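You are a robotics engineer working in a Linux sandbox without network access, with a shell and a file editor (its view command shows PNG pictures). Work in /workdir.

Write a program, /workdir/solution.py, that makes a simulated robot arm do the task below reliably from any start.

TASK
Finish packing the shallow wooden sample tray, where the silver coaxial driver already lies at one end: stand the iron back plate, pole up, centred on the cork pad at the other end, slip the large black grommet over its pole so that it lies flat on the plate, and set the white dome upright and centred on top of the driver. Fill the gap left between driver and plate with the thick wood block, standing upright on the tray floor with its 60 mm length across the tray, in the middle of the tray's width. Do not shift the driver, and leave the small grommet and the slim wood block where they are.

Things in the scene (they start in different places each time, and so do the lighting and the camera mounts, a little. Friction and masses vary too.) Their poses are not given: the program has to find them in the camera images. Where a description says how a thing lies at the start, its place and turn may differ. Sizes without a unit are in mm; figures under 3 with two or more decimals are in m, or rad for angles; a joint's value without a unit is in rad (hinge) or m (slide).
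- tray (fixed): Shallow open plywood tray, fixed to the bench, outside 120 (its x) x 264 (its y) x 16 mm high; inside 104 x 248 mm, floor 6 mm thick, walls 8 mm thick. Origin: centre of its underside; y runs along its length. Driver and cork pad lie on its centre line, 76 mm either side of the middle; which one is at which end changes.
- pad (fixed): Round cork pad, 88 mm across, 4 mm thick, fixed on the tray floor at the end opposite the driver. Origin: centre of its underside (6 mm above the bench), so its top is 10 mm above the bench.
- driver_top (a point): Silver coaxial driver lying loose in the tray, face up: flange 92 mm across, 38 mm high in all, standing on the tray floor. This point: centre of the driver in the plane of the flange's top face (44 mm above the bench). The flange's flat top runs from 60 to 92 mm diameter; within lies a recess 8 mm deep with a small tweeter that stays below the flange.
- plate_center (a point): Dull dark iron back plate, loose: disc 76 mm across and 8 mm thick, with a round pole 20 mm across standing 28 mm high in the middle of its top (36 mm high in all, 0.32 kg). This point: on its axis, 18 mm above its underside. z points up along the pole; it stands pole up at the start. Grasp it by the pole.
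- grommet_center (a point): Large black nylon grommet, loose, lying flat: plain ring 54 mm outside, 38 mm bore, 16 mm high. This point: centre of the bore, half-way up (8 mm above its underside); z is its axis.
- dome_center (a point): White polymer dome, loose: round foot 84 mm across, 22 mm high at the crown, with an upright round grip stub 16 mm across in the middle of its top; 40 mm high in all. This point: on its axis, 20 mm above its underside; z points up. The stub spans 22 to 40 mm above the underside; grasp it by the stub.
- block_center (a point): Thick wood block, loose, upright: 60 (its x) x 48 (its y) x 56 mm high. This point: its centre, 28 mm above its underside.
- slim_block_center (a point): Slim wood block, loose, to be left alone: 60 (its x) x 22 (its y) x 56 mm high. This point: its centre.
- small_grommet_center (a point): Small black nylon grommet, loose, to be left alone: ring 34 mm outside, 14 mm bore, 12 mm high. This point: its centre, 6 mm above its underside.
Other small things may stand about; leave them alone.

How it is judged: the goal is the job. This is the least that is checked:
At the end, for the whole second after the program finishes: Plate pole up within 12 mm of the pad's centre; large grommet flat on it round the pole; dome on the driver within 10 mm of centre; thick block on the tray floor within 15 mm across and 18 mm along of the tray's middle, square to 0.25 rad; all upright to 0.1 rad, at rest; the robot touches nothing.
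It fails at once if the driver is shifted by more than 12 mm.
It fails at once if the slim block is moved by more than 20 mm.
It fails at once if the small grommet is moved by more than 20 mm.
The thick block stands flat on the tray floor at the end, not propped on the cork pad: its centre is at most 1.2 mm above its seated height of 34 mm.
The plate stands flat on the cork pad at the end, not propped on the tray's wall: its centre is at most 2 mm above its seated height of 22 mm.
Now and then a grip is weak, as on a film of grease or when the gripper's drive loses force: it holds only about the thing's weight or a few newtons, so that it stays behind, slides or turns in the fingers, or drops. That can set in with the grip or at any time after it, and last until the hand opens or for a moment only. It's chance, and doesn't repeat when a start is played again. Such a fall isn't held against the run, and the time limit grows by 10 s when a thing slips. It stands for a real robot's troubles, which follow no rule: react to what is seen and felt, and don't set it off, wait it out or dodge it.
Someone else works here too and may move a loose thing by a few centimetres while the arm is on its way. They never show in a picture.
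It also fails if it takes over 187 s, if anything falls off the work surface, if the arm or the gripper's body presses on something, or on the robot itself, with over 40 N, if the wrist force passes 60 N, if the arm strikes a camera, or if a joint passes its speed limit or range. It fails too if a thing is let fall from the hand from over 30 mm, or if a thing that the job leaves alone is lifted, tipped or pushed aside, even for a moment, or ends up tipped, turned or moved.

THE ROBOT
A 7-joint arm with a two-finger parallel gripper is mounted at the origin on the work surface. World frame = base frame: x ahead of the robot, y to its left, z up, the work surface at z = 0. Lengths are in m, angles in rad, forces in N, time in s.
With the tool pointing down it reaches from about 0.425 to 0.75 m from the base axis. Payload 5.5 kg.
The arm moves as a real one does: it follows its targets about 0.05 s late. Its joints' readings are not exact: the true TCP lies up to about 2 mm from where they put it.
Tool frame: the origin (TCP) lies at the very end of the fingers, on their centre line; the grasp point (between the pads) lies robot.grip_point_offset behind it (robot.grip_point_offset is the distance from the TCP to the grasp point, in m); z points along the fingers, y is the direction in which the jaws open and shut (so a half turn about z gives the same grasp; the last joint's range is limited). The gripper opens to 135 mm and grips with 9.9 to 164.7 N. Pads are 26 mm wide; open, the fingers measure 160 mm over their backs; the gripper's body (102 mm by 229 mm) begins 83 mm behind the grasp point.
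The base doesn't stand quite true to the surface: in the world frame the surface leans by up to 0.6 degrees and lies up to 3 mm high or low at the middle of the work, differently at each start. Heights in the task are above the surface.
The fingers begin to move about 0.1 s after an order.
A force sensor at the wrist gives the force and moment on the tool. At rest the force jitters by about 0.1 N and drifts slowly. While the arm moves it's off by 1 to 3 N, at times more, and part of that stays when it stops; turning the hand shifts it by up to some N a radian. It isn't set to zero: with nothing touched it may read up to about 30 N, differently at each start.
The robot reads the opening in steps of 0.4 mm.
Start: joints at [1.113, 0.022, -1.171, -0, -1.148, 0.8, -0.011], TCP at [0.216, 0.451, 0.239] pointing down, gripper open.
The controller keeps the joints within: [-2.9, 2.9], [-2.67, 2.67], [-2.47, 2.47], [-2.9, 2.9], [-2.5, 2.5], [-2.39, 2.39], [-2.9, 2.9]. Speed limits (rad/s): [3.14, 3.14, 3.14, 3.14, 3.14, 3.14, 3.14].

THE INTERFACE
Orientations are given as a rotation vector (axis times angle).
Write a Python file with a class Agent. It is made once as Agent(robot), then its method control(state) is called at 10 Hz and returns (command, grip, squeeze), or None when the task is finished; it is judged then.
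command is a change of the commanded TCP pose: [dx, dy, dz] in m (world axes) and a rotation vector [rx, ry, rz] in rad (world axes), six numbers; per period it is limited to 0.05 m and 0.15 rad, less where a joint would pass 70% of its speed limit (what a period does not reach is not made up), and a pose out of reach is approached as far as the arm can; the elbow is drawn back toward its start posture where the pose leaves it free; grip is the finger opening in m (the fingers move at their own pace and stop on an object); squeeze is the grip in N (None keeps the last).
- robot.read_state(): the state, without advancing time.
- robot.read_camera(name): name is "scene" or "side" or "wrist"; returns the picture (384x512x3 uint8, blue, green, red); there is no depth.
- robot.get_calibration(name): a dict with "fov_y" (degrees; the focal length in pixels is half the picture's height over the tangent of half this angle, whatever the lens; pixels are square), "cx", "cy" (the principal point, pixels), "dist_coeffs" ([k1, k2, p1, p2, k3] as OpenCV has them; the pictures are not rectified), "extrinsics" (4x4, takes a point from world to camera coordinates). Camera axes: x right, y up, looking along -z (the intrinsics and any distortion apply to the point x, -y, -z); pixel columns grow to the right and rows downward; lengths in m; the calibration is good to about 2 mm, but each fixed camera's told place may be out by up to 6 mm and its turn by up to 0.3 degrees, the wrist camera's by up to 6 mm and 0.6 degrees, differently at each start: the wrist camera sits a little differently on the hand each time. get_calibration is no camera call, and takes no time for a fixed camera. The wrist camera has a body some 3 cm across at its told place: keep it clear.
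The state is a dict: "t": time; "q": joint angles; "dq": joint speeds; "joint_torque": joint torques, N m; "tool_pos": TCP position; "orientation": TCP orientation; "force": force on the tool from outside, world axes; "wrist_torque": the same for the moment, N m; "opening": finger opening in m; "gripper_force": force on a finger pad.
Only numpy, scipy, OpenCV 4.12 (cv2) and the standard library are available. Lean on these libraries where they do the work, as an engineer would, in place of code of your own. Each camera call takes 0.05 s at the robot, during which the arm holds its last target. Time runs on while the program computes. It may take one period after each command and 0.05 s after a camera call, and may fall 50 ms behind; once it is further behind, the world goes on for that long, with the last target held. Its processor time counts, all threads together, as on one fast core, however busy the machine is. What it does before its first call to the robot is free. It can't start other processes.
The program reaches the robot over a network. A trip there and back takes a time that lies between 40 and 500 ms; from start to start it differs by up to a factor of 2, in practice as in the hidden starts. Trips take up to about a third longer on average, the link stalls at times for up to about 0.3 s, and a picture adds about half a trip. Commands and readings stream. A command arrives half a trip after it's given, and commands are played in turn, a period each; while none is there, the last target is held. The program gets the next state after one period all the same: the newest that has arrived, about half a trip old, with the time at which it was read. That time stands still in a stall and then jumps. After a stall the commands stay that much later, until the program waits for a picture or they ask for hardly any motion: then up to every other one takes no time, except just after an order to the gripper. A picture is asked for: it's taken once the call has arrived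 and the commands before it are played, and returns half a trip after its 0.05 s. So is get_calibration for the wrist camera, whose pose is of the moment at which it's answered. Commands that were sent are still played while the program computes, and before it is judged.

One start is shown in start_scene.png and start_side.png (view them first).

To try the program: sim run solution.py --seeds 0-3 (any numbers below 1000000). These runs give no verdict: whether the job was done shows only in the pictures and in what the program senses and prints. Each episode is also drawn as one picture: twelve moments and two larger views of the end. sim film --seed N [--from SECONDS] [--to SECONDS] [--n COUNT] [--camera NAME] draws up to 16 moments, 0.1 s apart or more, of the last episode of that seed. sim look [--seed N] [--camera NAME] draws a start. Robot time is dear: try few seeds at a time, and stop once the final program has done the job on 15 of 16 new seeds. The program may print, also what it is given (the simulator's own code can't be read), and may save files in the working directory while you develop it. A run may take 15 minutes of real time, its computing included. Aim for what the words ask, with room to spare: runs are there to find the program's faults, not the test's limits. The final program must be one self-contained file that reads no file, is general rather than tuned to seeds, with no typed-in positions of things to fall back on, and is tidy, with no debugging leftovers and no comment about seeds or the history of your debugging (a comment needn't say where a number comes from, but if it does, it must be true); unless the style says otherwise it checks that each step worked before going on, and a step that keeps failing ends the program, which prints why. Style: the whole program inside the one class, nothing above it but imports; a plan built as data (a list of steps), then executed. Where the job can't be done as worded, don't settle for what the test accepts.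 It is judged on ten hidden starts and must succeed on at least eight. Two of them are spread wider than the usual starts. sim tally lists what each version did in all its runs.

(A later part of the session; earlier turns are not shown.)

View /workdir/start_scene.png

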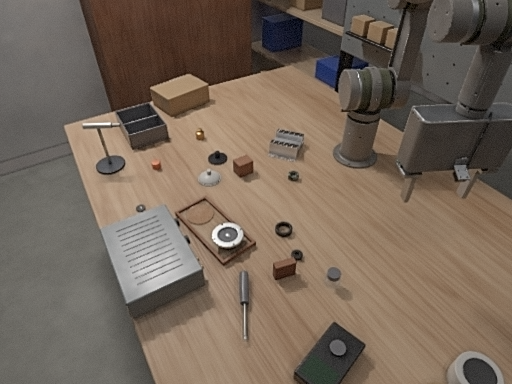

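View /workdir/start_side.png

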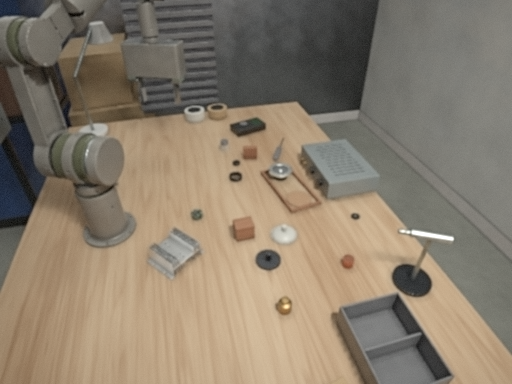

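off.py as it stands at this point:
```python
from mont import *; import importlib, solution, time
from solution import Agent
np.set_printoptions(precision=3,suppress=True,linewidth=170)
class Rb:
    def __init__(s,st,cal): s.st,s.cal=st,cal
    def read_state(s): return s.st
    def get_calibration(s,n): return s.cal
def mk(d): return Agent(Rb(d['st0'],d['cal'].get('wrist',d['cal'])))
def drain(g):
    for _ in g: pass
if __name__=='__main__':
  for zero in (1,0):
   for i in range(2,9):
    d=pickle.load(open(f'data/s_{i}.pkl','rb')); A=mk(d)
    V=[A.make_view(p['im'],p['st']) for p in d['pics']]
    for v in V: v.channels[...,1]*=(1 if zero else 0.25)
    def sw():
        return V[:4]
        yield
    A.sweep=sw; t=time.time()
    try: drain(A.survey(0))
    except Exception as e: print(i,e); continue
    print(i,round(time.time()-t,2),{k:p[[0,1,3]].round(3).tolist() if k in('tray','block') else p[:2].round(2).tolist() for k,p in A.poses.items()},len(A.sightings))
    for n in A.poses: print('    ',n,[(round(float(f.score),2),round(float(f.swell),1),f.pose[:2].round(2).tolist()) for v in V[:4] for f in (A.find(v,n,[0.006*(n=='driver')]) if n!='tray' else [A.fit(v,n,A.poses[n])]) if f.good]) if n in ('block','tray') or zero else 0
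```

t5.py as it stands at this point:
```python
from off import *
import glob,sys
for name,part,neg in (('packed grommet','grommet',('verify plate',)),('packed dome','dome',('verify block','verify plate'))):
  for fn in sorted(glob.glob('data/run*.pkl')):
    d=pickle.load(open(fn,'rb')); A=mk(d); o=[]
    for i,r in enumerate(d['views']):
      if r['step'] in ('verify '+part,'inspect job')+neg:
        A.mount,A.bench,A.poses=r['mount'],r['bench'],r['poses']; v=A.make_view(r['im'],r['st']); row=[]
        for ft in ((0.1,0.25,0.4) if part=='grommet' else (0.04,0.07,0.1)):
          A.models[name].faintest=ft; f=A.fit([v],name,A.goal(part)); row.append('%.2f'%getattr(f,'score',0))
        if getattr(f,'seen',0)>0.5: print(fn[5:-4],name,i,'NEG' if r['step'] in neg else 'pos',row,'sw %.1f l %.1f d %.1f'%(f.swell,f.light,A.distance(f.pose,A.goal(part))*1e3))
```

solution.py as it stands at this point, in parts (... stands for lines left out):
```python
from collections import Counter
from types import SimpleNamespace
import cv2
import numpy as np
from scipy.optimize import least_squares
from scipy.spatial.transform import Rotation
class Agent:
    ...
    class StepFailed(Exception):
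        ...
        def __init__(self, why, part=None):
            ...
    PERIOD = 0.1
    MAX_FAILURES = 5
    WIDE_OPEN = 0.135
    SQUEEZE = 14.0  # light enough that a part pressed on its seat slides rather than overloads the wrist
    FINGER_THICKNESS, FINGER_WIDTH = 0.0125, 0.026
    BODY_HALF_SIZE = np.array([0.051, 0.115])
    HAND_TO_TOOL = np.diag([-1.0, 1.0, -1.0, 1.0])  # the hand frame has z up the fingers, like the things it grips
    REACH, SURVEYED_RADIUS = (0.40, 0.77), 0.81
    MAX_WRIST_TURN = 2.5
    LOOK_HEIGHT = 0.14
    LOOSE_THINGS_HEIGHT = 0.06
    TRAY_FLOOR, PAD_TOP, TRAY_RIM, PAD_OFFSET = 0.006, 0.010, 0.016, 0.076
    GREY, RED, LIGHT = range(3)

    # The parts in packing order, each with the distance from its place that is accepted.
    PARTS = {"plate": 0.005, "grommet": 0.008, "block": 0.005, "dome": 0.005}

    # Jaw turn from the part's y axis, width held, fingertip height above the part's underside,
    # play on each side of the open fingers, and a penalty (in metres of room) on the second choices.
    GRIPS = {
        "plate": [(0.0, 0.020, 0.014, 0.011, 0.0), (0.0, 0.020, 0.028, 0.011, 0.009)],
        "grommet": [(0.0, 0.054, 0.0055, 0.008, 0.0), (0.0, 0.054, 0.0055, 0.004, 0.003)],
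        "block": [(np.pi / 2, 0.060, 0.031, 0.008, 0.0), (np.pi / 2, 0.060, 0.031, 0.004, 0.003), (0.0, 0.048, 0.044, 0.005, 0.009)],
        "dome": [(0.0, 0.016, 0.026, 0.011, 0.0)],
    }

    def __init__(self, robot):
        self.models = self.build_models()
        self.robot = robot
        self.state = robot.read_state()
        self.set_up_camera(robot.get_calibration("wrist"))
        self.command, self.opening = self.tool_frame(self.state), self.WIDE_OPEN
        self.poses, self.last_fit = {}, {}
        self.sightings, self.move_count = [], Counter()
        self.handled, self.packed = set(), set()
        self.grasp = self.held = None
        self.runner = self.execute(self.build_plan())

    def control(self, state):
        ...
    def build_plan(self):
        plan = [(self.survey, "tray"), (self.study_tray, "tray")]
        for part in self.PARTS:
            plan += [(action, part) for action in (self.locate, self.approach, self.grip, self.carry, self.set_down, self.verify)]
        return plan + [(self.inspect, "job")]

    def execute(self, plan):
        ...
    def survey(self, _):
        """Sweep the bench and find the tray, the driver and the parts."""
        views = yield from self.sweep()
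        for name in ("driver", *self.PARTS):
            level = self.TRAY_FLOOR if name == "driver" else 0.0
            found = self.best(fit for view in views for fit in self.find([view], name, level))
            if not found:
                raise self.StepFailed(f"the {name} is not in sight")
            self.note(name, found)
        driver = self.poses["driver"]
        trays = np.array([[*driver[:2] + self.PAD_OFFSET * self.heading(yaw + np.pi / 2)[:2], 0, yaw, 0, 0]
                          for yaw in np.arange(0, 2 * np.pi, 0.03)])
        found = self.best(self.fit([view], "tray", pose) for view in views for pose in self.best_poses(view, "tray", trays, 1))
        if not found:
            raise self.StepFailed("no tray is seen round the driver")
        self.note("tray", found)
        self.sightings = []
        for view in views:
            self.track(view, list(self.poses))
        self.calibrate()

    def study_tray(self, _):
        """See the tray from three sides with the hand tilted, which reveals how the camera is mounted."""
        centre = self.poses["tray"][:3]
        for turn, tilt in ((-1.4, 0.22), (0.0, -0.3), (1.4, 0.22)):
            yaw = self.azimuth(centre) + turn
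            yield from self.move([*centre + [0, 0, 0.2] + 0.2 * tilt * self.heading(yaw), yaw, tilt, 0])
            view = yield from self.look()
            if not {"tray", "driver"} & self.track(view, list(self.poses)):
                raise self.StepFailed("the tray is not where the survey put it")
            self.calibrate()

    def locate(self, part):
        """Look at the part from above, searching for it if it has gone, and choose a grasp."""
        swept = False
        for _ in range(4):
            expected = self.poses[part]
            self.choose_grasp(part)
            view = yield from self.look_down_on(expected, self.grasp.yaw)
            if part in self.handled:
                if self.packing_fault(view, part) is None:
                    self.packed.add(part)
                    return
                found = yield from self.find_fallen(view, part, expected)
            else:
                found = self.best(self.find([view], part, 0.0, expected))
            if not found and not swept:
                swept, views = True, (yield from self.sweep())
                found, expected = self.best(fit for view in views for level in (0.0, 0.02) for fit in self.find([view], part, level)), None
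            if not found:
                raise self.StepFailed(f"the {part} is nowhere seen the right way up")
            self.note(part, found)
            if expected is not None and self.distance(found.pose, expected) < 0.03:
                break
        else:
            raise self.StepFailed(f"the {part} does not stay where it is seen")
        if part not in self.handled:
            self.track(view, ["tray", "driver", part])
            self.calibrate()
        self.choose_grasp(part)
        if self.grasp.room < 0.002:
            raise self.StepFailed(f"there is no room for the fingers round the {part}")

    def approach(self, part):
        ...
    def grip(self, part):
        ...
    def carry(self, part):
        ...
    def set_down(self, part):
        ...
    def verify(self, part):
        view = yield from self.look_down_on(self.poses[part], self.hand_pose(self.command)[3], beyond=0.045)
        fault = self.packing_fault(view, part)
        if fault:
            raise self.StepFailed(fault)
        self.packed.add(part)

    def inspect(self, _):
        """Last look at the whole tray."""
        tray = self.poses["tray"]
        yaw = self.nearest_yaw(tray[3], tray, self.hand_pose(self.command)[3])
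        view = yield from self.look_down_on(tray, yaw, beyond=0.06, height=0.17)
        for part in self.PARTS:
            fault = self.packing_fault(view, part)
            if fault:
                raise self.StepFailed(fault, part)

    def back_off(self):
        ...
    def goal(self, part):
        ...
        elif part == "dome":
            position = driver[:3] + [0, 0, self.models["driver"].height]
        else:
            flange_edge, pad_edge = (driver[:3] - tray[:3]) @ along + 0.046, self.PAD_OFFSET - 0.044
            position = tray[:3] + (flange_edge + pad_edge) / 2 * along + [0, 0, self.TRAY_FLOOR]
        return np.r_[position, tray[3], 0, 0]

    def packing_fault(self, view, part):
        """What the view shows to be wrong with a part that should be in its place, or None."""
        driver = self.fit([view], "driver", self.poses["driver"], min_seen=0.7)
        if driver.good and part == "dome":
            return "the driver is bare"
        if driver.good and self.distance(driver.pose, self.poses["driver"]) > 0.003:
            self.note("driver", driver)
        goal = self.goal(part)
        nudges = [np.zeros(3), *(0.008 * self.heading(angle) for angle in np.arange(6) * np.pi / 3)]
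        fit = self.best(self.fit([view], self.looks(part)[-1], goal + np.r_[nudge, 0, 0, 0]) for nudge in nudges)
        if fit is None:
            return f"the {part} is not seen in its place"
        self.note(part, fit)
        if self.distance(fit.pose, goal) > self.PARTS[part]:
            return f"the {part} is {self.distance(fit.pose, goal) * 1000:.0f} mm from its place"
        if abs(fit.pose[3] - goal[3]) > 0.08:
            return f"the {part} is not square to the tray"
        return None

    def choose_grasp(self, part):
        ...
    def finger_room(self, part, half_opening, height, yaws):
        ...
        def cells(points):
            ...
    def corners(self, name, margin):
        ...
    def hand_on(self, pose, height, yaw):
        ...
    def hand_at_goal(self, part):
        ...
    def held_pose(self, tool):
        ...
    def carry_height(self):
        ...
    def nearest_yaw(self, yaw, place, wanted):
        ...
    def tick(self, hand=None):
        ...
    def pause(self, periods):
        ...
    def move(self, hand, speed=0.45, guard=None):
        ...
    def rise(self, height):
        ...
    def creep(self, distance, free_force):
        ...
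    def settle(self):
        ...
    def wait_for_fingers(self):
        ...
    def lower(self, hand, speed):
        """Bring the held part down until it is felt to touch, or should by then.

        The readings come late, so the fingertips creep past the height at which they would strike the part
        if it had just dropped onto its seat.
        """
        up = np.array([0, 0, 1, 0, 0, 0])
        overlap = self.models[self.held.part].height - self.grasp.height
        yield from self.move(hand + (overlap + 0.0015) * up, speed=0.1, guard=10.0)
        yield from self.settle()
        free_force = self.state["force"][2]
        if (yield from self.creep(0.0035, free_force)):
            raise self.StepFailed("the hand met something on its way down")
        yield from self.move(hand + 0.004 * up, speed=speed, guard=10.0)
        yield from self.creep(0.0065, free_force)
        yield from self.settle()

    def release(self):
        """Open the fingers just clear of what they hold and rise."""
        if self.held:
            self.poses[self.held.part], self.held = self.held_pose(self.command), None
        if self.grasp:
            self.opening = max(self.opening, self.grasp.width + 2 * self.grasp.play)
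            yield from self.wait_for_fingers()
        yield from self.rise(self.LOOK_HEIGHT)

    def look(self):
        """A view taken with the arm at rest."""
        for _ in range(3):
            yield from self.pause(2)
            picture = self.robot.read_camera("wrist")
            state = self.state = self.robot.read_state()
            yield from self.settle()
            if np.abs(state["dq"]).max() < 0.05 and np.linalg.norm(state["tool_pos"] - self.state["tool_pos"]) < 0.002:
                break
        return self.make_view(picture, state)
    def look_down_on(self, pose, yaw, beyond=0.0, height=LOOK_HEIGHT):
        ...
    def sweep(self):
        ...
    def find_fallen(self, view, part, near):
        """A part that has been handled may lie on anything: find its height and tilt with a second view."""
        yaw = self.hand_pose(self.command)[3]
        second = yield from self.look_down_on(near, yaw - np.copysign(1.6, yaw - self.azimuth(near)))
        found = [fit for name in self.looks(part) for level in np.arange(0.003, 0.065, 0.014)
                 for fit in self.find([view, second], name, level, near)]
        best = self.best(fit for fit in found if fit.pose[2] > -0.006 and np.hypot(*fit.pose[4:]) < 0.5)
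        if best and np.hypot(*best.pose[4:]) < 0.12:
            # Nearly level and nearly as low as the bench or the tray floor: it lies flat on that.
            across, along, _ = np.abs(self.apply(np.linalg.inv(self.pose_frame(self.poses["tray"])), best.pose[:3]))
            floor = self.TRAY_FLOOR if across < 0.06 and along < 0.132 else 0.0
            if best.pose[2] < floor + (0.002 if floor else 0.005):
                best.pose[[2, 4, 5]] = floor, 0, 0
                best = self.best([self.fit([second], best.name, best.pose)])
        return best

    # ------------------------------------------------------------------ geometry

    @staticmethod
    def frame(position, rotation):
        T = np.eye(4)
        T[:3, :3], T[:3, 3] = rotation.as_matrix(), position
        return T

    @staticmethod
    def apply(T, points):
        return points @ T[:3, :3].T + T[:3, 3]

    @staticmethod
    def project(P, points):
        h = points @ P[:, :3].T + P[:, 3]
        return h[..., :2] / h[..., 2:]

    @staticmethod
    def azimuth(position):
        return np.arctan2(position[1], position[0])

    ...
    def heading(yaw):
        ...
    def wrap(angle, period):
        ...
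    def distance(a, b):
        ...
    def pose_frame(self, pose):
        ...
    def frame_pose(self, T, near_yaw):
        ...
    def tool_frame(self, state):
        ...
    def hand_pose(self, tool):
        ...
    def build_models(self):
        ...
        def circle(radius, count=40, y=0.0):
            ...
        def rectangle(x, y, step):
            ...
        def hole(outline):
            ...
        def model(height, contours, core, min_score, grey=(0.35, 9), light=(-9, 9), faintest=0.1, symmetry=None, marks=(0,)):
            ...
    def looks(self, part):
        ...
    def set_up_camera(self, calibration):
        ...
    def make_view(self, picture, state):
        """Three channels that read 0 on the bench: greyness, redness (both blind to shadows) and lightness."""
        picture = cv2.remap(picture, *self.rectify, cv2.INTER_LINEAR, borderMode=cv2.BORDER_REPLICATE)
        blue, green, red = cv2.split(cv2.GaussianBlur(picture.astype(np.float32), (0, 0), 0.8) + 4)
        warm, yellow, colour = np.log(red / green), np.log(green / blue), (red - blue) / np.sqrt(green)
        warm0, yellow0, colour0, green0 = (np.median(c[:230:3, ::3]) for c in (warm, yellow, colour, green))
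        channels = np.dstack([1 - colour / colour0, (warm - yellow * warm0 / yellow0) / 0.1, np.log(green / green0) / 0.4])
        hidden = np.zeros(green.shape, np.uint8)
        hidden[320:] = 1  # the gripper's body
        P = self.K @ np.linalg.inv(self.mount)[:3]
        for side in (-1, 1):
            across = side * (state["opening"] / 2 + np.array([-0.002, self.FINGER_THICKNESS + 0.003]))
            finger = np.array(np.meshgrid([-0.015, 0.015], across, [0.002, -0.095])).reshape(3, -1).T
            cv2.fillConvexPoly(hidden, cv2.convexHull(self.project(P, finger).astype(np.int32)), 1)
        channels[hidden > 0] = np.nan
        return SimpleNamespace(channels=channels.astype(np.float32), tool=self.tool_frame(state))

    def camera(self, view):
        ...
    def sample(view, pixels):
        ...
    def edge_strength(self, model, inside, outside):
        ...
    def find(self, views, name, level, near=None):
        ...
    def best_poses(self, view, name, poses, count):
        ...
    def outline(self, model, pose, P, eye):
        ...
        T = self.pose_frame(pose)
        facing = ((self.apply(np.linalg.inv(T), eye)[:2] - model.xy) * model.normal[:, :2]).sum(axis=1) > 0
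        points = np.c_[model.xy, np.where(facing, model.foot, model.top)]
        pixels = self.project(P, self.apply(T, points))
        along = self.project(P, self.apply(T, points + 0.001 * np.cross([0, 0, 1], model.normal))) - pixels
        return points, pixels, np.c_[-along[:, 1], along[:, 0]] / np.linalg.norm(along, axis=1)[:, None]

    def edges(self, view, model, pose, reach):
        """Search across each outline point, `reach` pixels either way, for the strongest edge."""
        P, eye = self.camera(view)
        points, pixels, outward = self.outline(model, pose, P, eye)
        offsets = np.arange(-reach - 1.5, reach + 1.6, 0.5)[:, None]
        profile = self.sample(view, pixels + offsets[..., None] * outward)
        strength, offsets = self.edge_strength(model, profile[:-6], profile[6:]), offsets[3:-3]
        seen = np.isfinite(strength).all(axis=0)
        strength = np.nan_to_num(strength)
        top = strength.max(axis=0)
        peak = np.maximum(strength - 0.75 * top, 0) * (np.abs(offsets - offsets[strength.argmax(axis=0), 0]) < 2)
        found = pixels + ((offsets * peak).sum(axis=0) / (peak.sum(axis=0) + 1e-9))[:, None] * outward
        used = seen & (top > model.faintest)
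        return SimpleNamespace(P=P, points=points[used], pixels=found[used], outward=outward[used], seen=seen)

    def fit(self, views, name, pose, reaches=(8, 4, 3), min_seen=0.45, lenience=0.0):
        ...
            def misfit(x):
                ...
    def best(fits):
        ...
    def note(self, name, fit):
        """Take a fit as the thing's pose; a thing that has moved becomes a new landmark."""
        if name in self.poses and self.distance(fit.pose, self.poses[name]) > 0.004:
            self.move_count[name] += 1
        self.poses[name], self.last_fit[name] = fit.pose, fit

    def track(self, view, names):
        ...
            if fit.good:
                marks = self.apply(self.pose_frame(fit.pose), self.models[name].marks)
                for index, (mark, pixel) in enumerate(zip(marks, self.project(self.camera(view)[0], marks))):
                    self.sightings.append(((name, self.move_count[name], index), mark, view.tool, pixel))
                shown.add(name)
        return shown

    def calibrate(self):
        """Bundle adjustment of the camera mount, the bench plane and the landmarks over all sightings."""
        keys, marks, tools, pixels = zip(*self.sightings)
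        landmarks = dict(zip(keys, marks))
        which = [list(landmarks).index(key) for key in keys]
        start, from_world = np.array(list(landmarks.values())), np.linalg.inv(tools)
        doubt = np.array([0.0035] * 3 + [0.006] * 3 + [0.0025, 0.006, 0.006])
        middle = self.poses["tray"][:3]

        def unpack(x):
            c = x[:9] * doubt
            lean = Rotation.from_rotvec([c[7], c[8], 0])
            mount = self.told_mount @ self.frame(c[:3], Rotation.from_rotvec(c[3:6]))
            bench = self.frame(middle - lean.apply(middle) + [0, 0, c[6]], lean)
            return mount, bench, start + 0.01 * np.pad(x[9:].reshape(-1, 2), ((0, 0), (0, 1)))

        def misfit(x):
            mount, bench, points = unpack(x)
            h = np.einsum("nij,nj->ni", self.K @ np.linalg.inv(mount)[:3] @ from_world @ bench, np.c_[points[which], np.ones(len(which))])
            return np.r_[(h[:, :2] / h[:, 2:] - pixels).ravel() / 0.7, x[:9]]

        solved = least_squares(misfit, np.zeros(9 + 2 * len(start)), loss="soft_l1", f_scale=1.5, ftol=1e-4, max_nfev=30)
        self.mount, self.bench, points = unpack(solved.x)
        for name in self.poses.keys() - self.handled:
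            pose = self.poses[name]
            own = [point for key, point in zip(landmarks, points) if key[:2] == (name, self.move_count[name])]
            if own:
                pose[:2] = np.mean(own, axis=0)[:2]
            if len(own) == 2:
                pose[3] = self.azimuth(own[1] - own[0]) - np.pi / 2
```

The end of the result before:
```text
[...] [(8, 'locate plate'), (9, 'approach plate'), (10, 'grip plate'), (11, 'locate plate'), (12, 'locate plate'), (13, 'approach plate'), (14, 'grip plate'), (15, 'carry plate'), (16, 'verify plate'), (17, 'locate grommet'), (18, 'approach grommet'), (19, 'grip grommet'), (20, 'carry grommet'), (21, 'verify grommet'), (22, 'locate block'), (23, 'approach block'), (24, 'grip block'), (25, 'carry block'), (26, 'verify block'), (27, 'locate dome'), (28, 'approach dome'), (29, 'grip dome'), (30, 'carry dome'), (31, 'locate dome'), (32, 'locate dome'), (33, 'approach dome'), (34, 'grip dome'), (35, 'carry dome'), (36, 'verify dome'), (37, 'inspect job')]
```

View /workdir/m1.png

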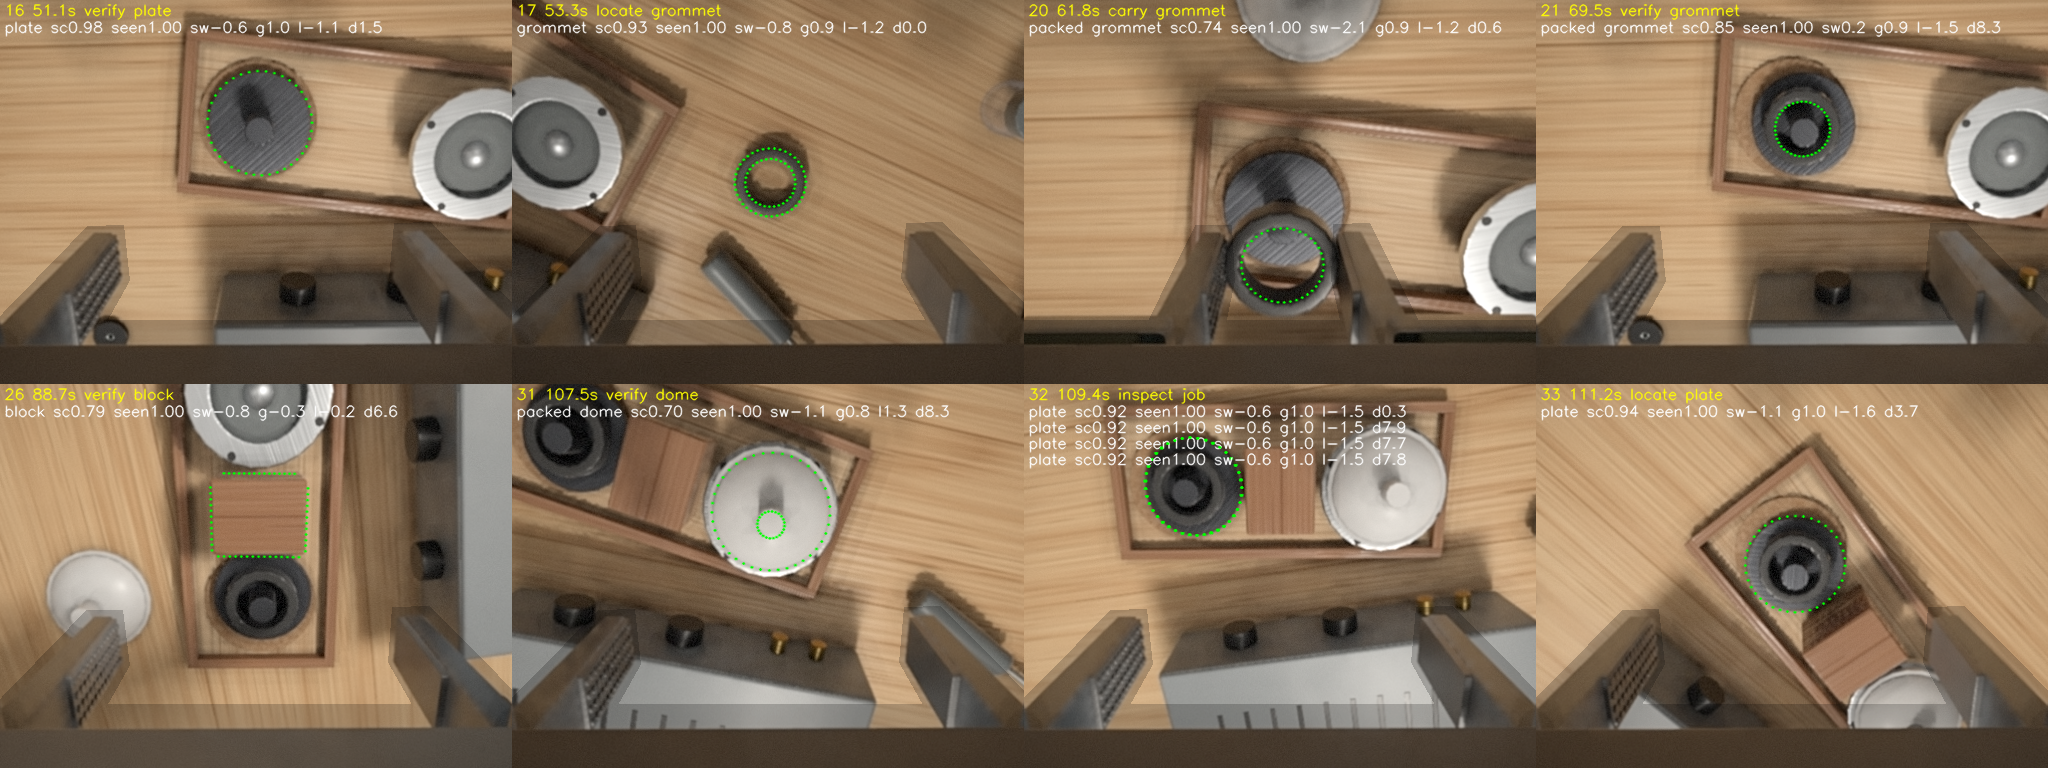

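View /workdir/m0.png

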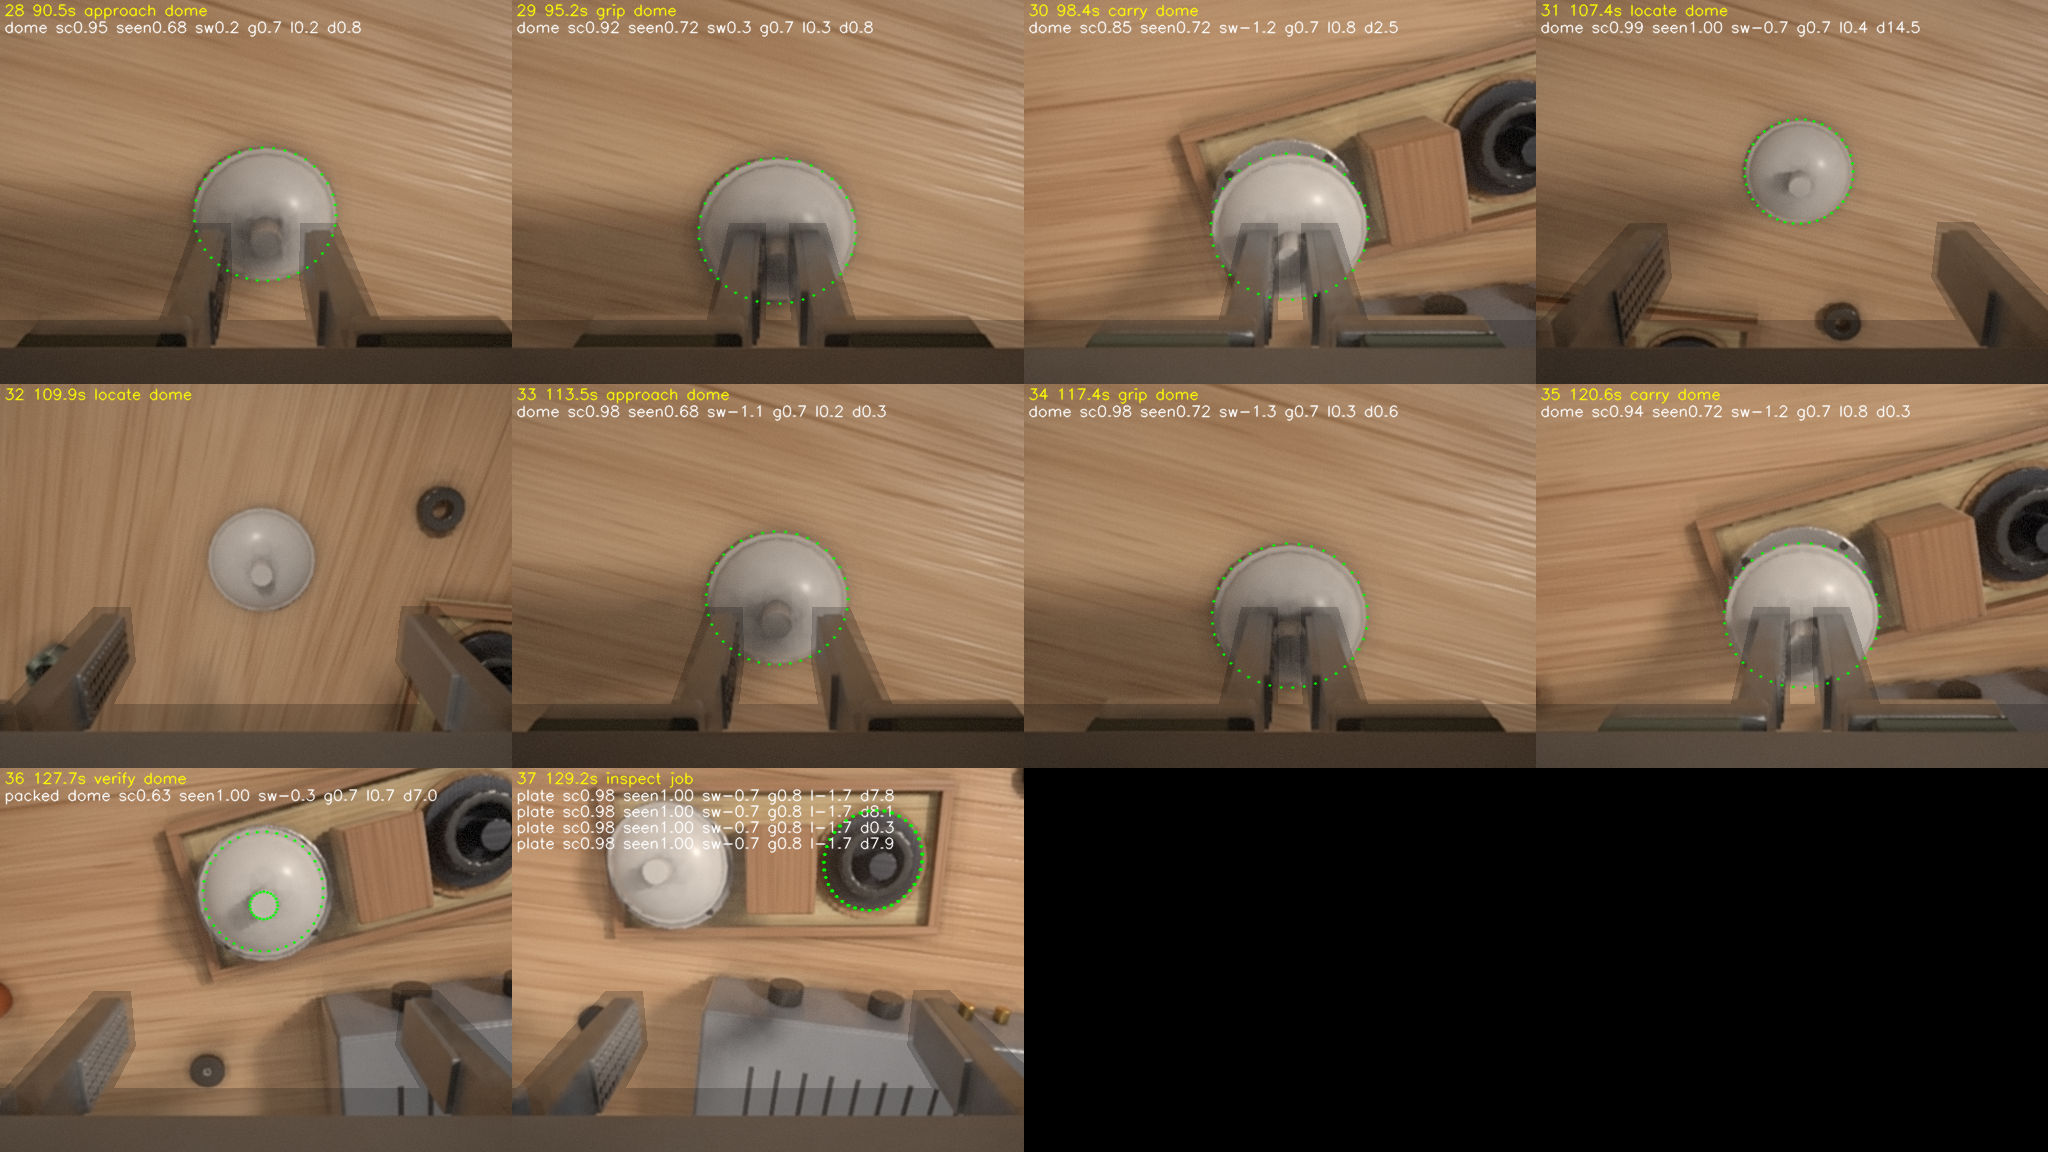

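```bash
cd /workdir; cat > t6.py <<'E'
from off import *
import glob
out=[]
for fn in sorted(glob.glob('data/run*.pkl')):
    d=pickle.load(open(fn,'rb')); A=mk(d); r=d['views'][-1]; A.mount=r['mount']; P=A.K@np.linalg.inv(A.mount)[:3]
    ims=[cv2.remap(v['im'],*A.rectify,cv2.INTER_LINEAR).astype(np.float32) for v in d['views'][:9] if v['st']['opening']>0.134]
    m=np.median(ims,0).astype(np.uint8); row=[]
    for s in (-1,1):
        px=A.project(P,np.array([[x,s*0.0675,z] for x,z in [(0.013,0),(-0.013,0),(-0.013,-0.03),(0.013,-0.03)]]+[[0.013,s*.08,0]])); c=px[:2].mean(0)+[0,8]; z=5
        M=np.array([[z,0,160-z*c[0]],[0,z,200-z*c[1]]]); im=cv2.warpAffine(m,M,(320,400),flags=cv2.INTER_CUBIC)
        for p in px: cv2.circle(im,tuple(((p-c)*z+[160,200]).astype(int)),2,(0,255,0),-1)
        cv2.putText(im,fn[5:-4]+' z%.1f'%((np.linalg.inv(A.told_mount)@A.mount)[2,3]*1e3),(4,15),0,.5,(255,255,255),1); out.append(im)
    print(fn, A.apply(r['bench'],np.array([0.216,0.451,0]))[2], r['bench'][2,3]+0.55*r['bench'][2,0])
cv2.imwrite('m0.png',mont(out,6))
E
python3 t6.py
```

View /workdir/m0.png

```text
data/run0.pkl 0.0033295865332792465 0.001890949898788111
data/run1.pkl 0.0014310098618979233 0.001567175353261186
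data/run2.pkl -0.001267817000251322 -0.0018591693449915752
data/run3.pkl -0.0001249721043317636 -0.0016504897465252813
data/run4.pkl 0.0020360847415192805 0.0010099525398732968
data/run5.pkl -0.002209886107349987 -0.0017130870728857672
data/run6.pkl 0.004196032256636321 0.0014133582875406519
data/run7.pkl 0.0019102483389866233 -0.00029532549770918846
data/run8.pkl -0.004876853172954155 -0.0010375663712738148
data/run9.pkl -0.0019063279481173925 -0.005008780546058246
```

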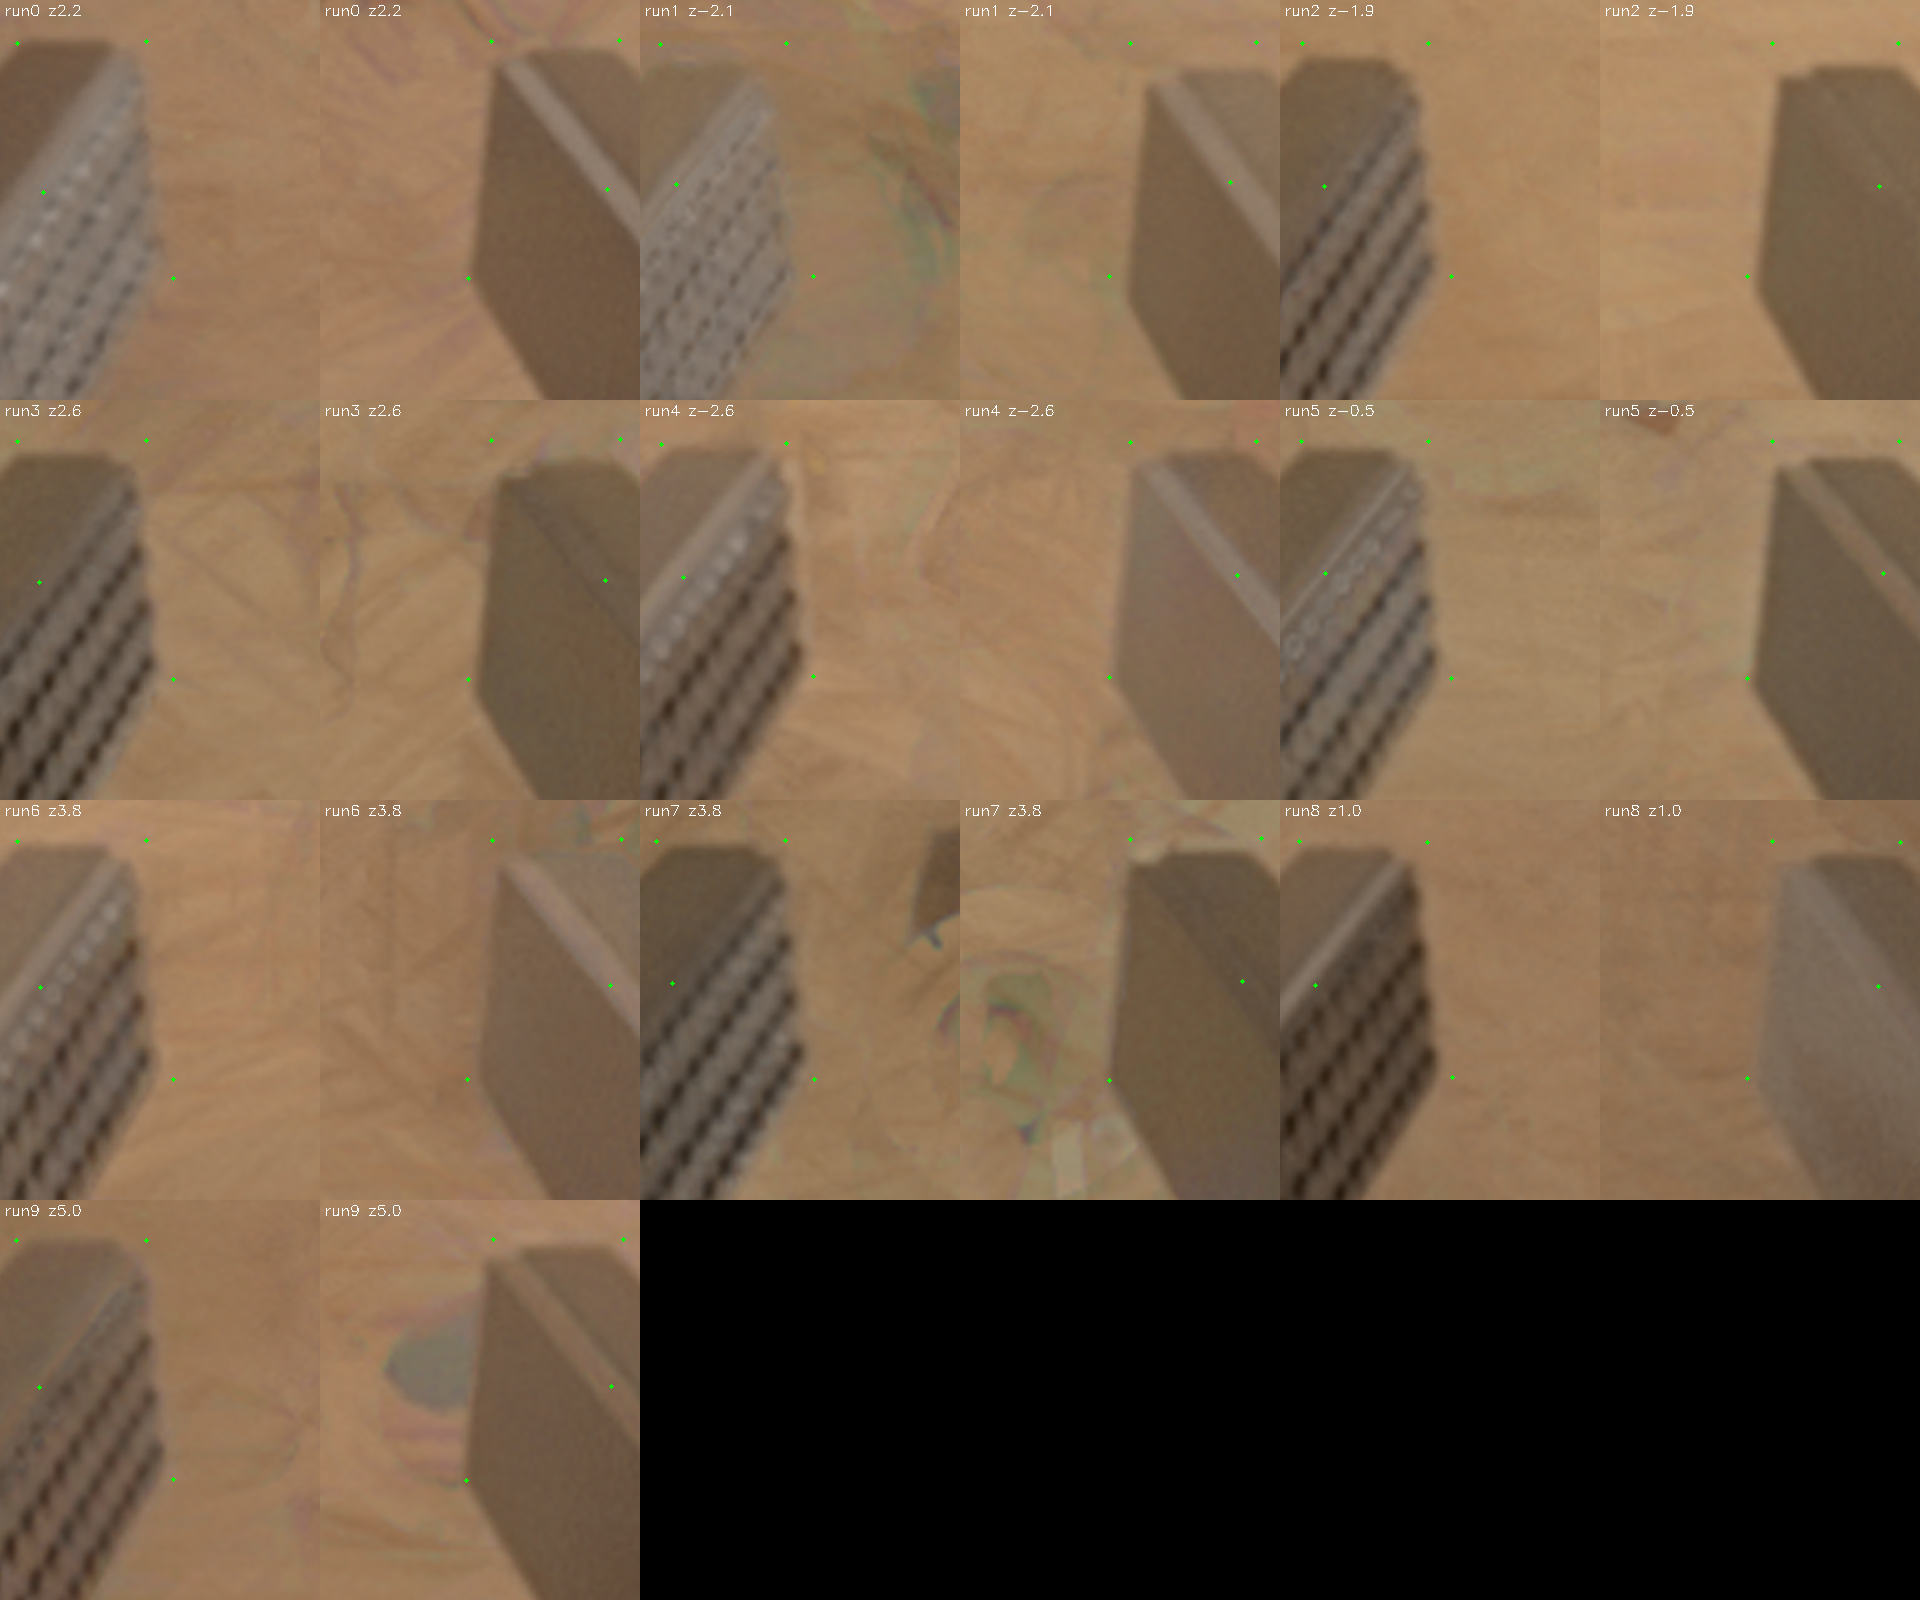

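```bash
cd /workdir; cat > t7.py <<'E'
from off import *
import glob
def gap(A,views):
    P=A.K@np.linalg.inv(A.mount)[:3]; res=[]
    for s in (-1,1):
        px=A.project(P,np.array([[x,s*0.0675,0] for x in np.linspace(-0.008,0.006,8)]))
        off=np.arange(-10,12,0.25); prof=[]
        for v in views:
            im=cv2.GaussianBlur(cv2.remap(v['im'],*A.rectify,cv2.INTER_LINEAR).astype(np.float32),(0,0),0.8)
            q=(px[None]+off[:,None,None]*[s,0]).astype(np.float32)
            p=cv2.remap(im,q,None,cv2.INTER_LINEAR).mean(1)
            g=p[:-8,2]-p[8:,2]; k=g.argmax(); w=np.maximum(g-0.7*g[k],0)*(abs(np.arange(len(g))-k)<8)
            prof.append((off[4:-4]@w)/w.sum())
        res.append(prof)
    return np.array(res)
for fn in sorted(glob.glob('data/run*.pkl')):
    d=pickle.load(open(fn,'rb')); A=mk(d); r=d['views'][-1]; A.mount=r['mount']
    V=[v for v in d['views'][:8]]; g=gap(A,V); m=np.median(g,1)
    c=[]
    for v in d['views']:
        if v['step'] in('grip grommet','grip dome'):
            L=[l[0] for l in d['log'] if l[1]=='approach'+v['step'][4:] and l[0]['t']<v['st']['t']]; A.bench=v['bench']
            c.append('%s z%.1f dF%.1f F%.1f'%(v['step'][5],A.hand_pose(A.tool_frame(v['st']))[2]*1e3,v['st']['force'][2]-L[-4]['force'][2],v['st']['gripper_force']))
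    print(fn[5:-4],m.round(2),'sum %.2f'%m.sum(),'mad',np.median(abs(g-m[:,None]),1).round(2),'op',round(V[0]['st']['opening']*1e3,1),'dz %.1f'%((np.linalg.inv(A.told_mount)@A.mount)[2,3]*1e3),c[:3])
E
python3 t7.py
```

```text
run0 [2.36 0.63] sum 2.99 mad [0.19 0.09] op 135.0 dz 2.2 []
run1 [4.63 3.87] sum 8.50 mad [0.26 0.06] op 135.0 dz -2.1 []
run2 [3.55 1.87] sum 5.42 mad [0.1  0.03] op 135.0 dz -1.9 ['g z5.8 dF8.8 F14.0', 'd z26.0 dF1.0 F14.0', 'g z10.7 dF13.3 F14.0']
run3 [3.37 1.55] sum 4.92 mad [0.25 0.16] op 135.0 dz 2.6 ['g z4.0 dF0.7 F14.0', 'g z4.0 dF0.5 F14.0', 'g z4.0 dF0.6 F14.0']
run4 [1.63 0.64] sum 2.27 mad [0.03 0.05] op 135.0 dz -2.6 ['g z4.0 dF-0.6 F14.0', 'd z24.4 dF9.5 F14.0']
run5 [2.58 1.05] sum 3.63 mad [0.07 0.03] op 135.0 dz -0.5 ['g z5.7 dF10.8 F14.0', 'd z24.4 dF11.7 F14.0']
run6 [3.83 1.6 ] sum 5.43 mad [0.18 0.13] op 135.0 dz 3.8 ['g z5.8 dF11.1 F14.0', 'd z26.5 dF-1.1 F14.0']
run7 [ 1.48 -0.26] sum 1.22 mad [0.09 0.14] op 135.0 dz 3.8 ['g z4.1 dF8.5 F14.9', 'd z26.0 dF12.5 F14.0']
run8 [3.06 1.57] sum 4.62 mad [0.05 0.17] op 135.0 dz 1.0 ['g z5.9 dF-0.5 F7.0', 'g z5.7 dF11.5 F14.0', 'd z26.3 dF10.0 F14.0']
run9 [ 1.4  -0.98] sum 0.42 mad [0.06 0.05] op 135.0 dz 5.0 ['g z6.6 dF7.7 F15.1', 'd z24.2 dF4.9 F19.6', 'd z31.3 dF-0.8 F14.0']
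```

```bash
cd /workdir; python3 - <<'E'
s=open('solution.py').read()
def rep(a,b):
    global s
    assert s.count(a)==1,(s.count(a),a)
    s=s.replace(a,b)
def between(a,b,new):
    global s
    i=s.index(a); j=s.index(b,i); s=s[:i]+new+s[j:]
rep('(0.0, 0.020, 0.014, 0.011, 0.0), (0.0, 0.020, 0.028,','(0.0, 0.020, 0.015, 0.011, 0.0), (0.0, 0.020, 0.029,')
rep('(0.0, 0.054, 0.0055, 0.008, 0.0), (0.0, 0.054, 0.0055,','(0.0, 0.054, 0.007, 0.008, 0.0), (0.0, 0.054, 0.007,')
rep('0.016, 0.026,','0.016, 0.027,')
rep('0.048, 0.044,','0.048, 0.045,')
rep('''    BODY_HALF''','''    TIP_SETBACK = 0.0014  # the fingertips' visible inner edges lie this far outside the opening
    BODY_HALF''')
rep('self.sightings, self.move_count = [], Counter()','self.sightings, self.move_count, self.seen_gap = [], Counter(), None')
rep('''        views = yield from self.sweep()
        for name in ("driver"''','''        views = self.survey_views = yield from self.sweep()
        for name in ("driver"''')
rep('''        self.poses, self.last_fit = {}, {}
''','''        self.poses, self.last_fit, self.survey_views = {}, {}, []
''')
rep('''                raise self.StepFailed("the tray is not where the survey put it")
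            self.calibrate()
''','''                raise self.StepFailed("the tray is not where the survey put it")
            self.survey_views.append(view)
            self.calibrate()
        self.seen_gap = np.median([self.measure_finger_gap(view) for view in self.survey_views])
        self.calibrate()
''')
rep('''tool=self.tool_frame(state))

''','''red=red, tool=self.tool_frame(state))

''')
rep('''    def calibrate(self):
        """Bundle adjustment of the camera mount, the bench plane and the landmarks over all sightings."""''','''    def fingertip_pixels(self, mount):
        """Where the inner edges of the wide-open fingertips should appear, left and right in the picture."""
        half_gap = self.WIDE_OPEN / 2 + self.TIP_SETBACK
        tips = np.array([[[x, side * half_gap, 0] for x in np.linspace(-0.008, 0.006, 8)] for side in (-1, 1)])
        return self.project(self.K @ np.linalg.inv(mount)[:3], tips)

    def measure_finger_gap(self, view):
        """Pixels between the wide-open fingertips, which tells how far they are from the camera."""
        offsets, columns = np.arange(-12, 12, 0.25), []
        for side, pixels in zip((-1, 1), self.fingertip_pixels(self.mount)):
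            across = (pixels + offsets[:, None, None] * [side, 0]).astype(np.float32)
            profile = cv2.remap(view.red, across, None, cv2.INTER_LINEAR).mean(axis=1)
            columns.append(pixels[:, 0].mean() + side * self.peak(offsets[4:-4], profile[:-8, None] - profile[8:, None])[0])
        return columns[1] - columns[0]

    def calibrate(self):
        """Bundle adjustment of the camera mount, the bench plane and the landmarks over all sightings."""''')
rep('''            return np.r_[(h[:, :2] / h[:, 2:] - pixels).ravel() / 0.7, x[:9]]
''','''            left, right = self.fingertip_pixels(mount)[..., 0].mean(axis=1)
            gap_error = right - left - self.seen_gap if self.seen_gap else 0.0
            return np.r_[(h[:, :2] / h[:, 2:] - pixels).ravel() / 0.7, gap_error / 0.2, x[:9]]
''')
between('        offsets = np.arange(-reach - 1.5','        return SimpleNamespace(P=P','''        offsets = np.arange(-reach - 1.5, reach + 1.6, 0.5)
        profile = self.sample(view, pixels + offsets[:, None, None] * outward)
        strength = self.edge_strength(model, profile[:-6], profile[6:])
        seen = np.isfinite(strength).all(axis=0)
        strength = np.nan_to_num(strength)
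        found = pixels + self.peak(offsets[3:-3], strength)[:, None] * outward
        used = seen & (strength.max(axis=0) > model.faintest)
''')
rep('''    def edges(self''','''    @staticmethod
    def peak(offsets, strength):
        """Centre of the highest peak in each column of strengths."""
        near = np.abs(offsets[:, None] - offsets[strength.argmax(axis=0)]) < 2
        weights = np.maximum(strength - 0.75 * strength.max(axis=0), 0) * near
        return offsets @ weights / (weights.sum(axis=0) + 1e-9)

    def edges(self''')
rep('''        yield from self.move(hand + 0.004 * up, speed=speed, guard=10.0)
        yield from self.creep(0.0065, free_force)
        yield from self.settle()
''','''        yield from self.move(hand + min(0.005, overlap - 0.002) * up, speed=speed, guard=10.0)
        yield from self.creep(0.008, free_force)
''')
between('    def release(','    def look(','''    def release(self):
        """Take the load off what is held, open the fingers just clear of it and rise."""
        if self.held:
            hand = self.hand_pose(self.command)
            hand[2] = max(hand[2], min(self.hand_pose(self.tool_frame(self.state))[2], hand[2] + 0.004)) + 0.0003
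            self.poses[self.held.part], self.held = self.held_pose(self.command), None
            yield from self.tick(hand)
            yield from self.pause(1)
        if self.grasp:
            self.opening = max(self.opening, self.grasp.width + 2 * self.grasp.play)
            yield from self.wait_for_fingers()
        yield from self.rise(self.LOOK_HEIGHT)

''')
rep('''        fault = self.packing_fault(view, part)
        if fault:
            raise self.StepFailed(fault)
        self.packed.add(part)
''','''        self.require_packed(view, ["plate", part] if part == "grommet" else [part])
        self.packed.add(part)
''')
rep('''        for part in self.PARTS:
            fault = self.packing_fault(view, part)
            if fault:
                raise self.StepFailed(fault, part)
''','''        self.require_packed(view, self.PARTS)
''')
rep('''    def packing_fault(''','''    def require_packed(self, view, parts):
        for part in parts:
            fault = self.packing_fault(view, part)
            if fault:
                raise self.StepFailed(fault, part)

    def packing_fault(''')
between('            if part in self.handled:\n                if self.packing','            if not found and not swept','''            if part in self.handled and self.packing_fault(view, part) is None:
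                self.packed.add(part)
                return
            found, before = self.best(self.find([view], part, 0.0, expected)), self.last_fit[part].pose
            if part in self.handled and not (found and np.linalg.norm(found.pose[:3] - before[:3]) < 0.005):
                found = yield from self.find_fallen(view, part, expected)
''')
rep('self.poses[name], self.last_fit[name] = fit.pose, fit','self.poses[name], self.last_fit[name] = fit.pose.copy(), fit')
rep('''            if best.pose[2] < floor + (0.002 if floor else 0.005):''','''            if best.pose[2] < 0.008:''')
open('solution.py','w').write(s)
E
cat > t8.py <<'E'
from off import *
import glob
from scipy.spatial.transform import Rotation as R
np.set_printoptions(precision=1)
for fn in sorted(glob.glob('data/run*.pkl')):
    d=pickle.load(open(fn,'rb')); A=mk(d); it=iter(d['views'])
    def look():
        v=next(it); return A.make_view(v['im'],v['st']); yield
    def mv(*a,**k): return; yield
    A.look=look; A.move=mv; drain(A.survey(0)); drain(A.study_tray(0))
    e=np.linalg.inv(A.told_mount)@A.mount; l,r=A.fingertip_pixels(A.mount)[...,0].mean(1)
    print(fn[5:-4],e[:3,3]*1e3,R.from_matrix(e[:3,:3]).as_rotvec()*1e3,'lean',R.from_matrix(A.bench[:3,:3]).as_rotvec()*1e3,'z %.1f touchpt %.1f'%(A.apply(A.bench,np.array([.55,0,0]))[2]*1e3,A.apply(A.bench,np.array([.216,.451,0]))[2]*1e3),'gap err %.2f'%(r-l-A.seen_gap))
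E
python3 t8.py
```

```text
run0 [-2.9 -2.7  0. ] [ 2.   4.8 13.2] lean [4.7 3.5 0. ] z 2.9 touchpt 6.1 gap err 0.05
run1 [ 4.5 -0.8  0.2] [ 2.3 -1.1  7.7] lean [-2.6 -0.6  0. ] z 0.1 touchpt -1.3 gap err -0.03
run2 [-1.2 -2.1 -1.9] [ 2.3 -3.2 -1.5] lean [0.5 0.1 0. ] z -1.7 touchpt -1.5 gap err 0.00
run3 [-1.2  2.   2. ] [5.4 3.3 8.2] lean [5.1 2.3 0. ] z -1.3 touchpt 1.7 gap err 0.01
run4 [-0.1  3.1 -5.2] [ 2.3 -1.5 10.7] lean [-1.1  7.5  0. ] z 2.6 touchpt 4.6 gap err 0.05
run5 [-2.7  4.5 -2.1] [-3.   0.8  0.4] lean [ 4.6 -0.2  0. ] z -0.6 touchpt 1.4 gap err 0.04
run6 [-2.9 -1.6  3.6] [1.1 2.5 7. ] lean [3.6 0.3 0. ] z 1.5 touchpt 3.3 gap err 0.01
run7 [0.7 1.4 0.6] [ 7.4 -2.5 10.6] lean [ 0.2 12.2  0. ] z 1.8 touchpt 6.0 gap err 0.05
run8 [ 1.1 -1.7  0.2] [-0.9 -2.3 -1.7] lean [-6.2  2.6  0. ] z -0.6 touchpt -2.6 gap err 0.03
run9 [-3.1  0.2  1.2] [-3.8 -2.6  4.8] lean [ 3.2 17.4  0. ] z -2.6 touchpt 4.7 gap err 0.06
```

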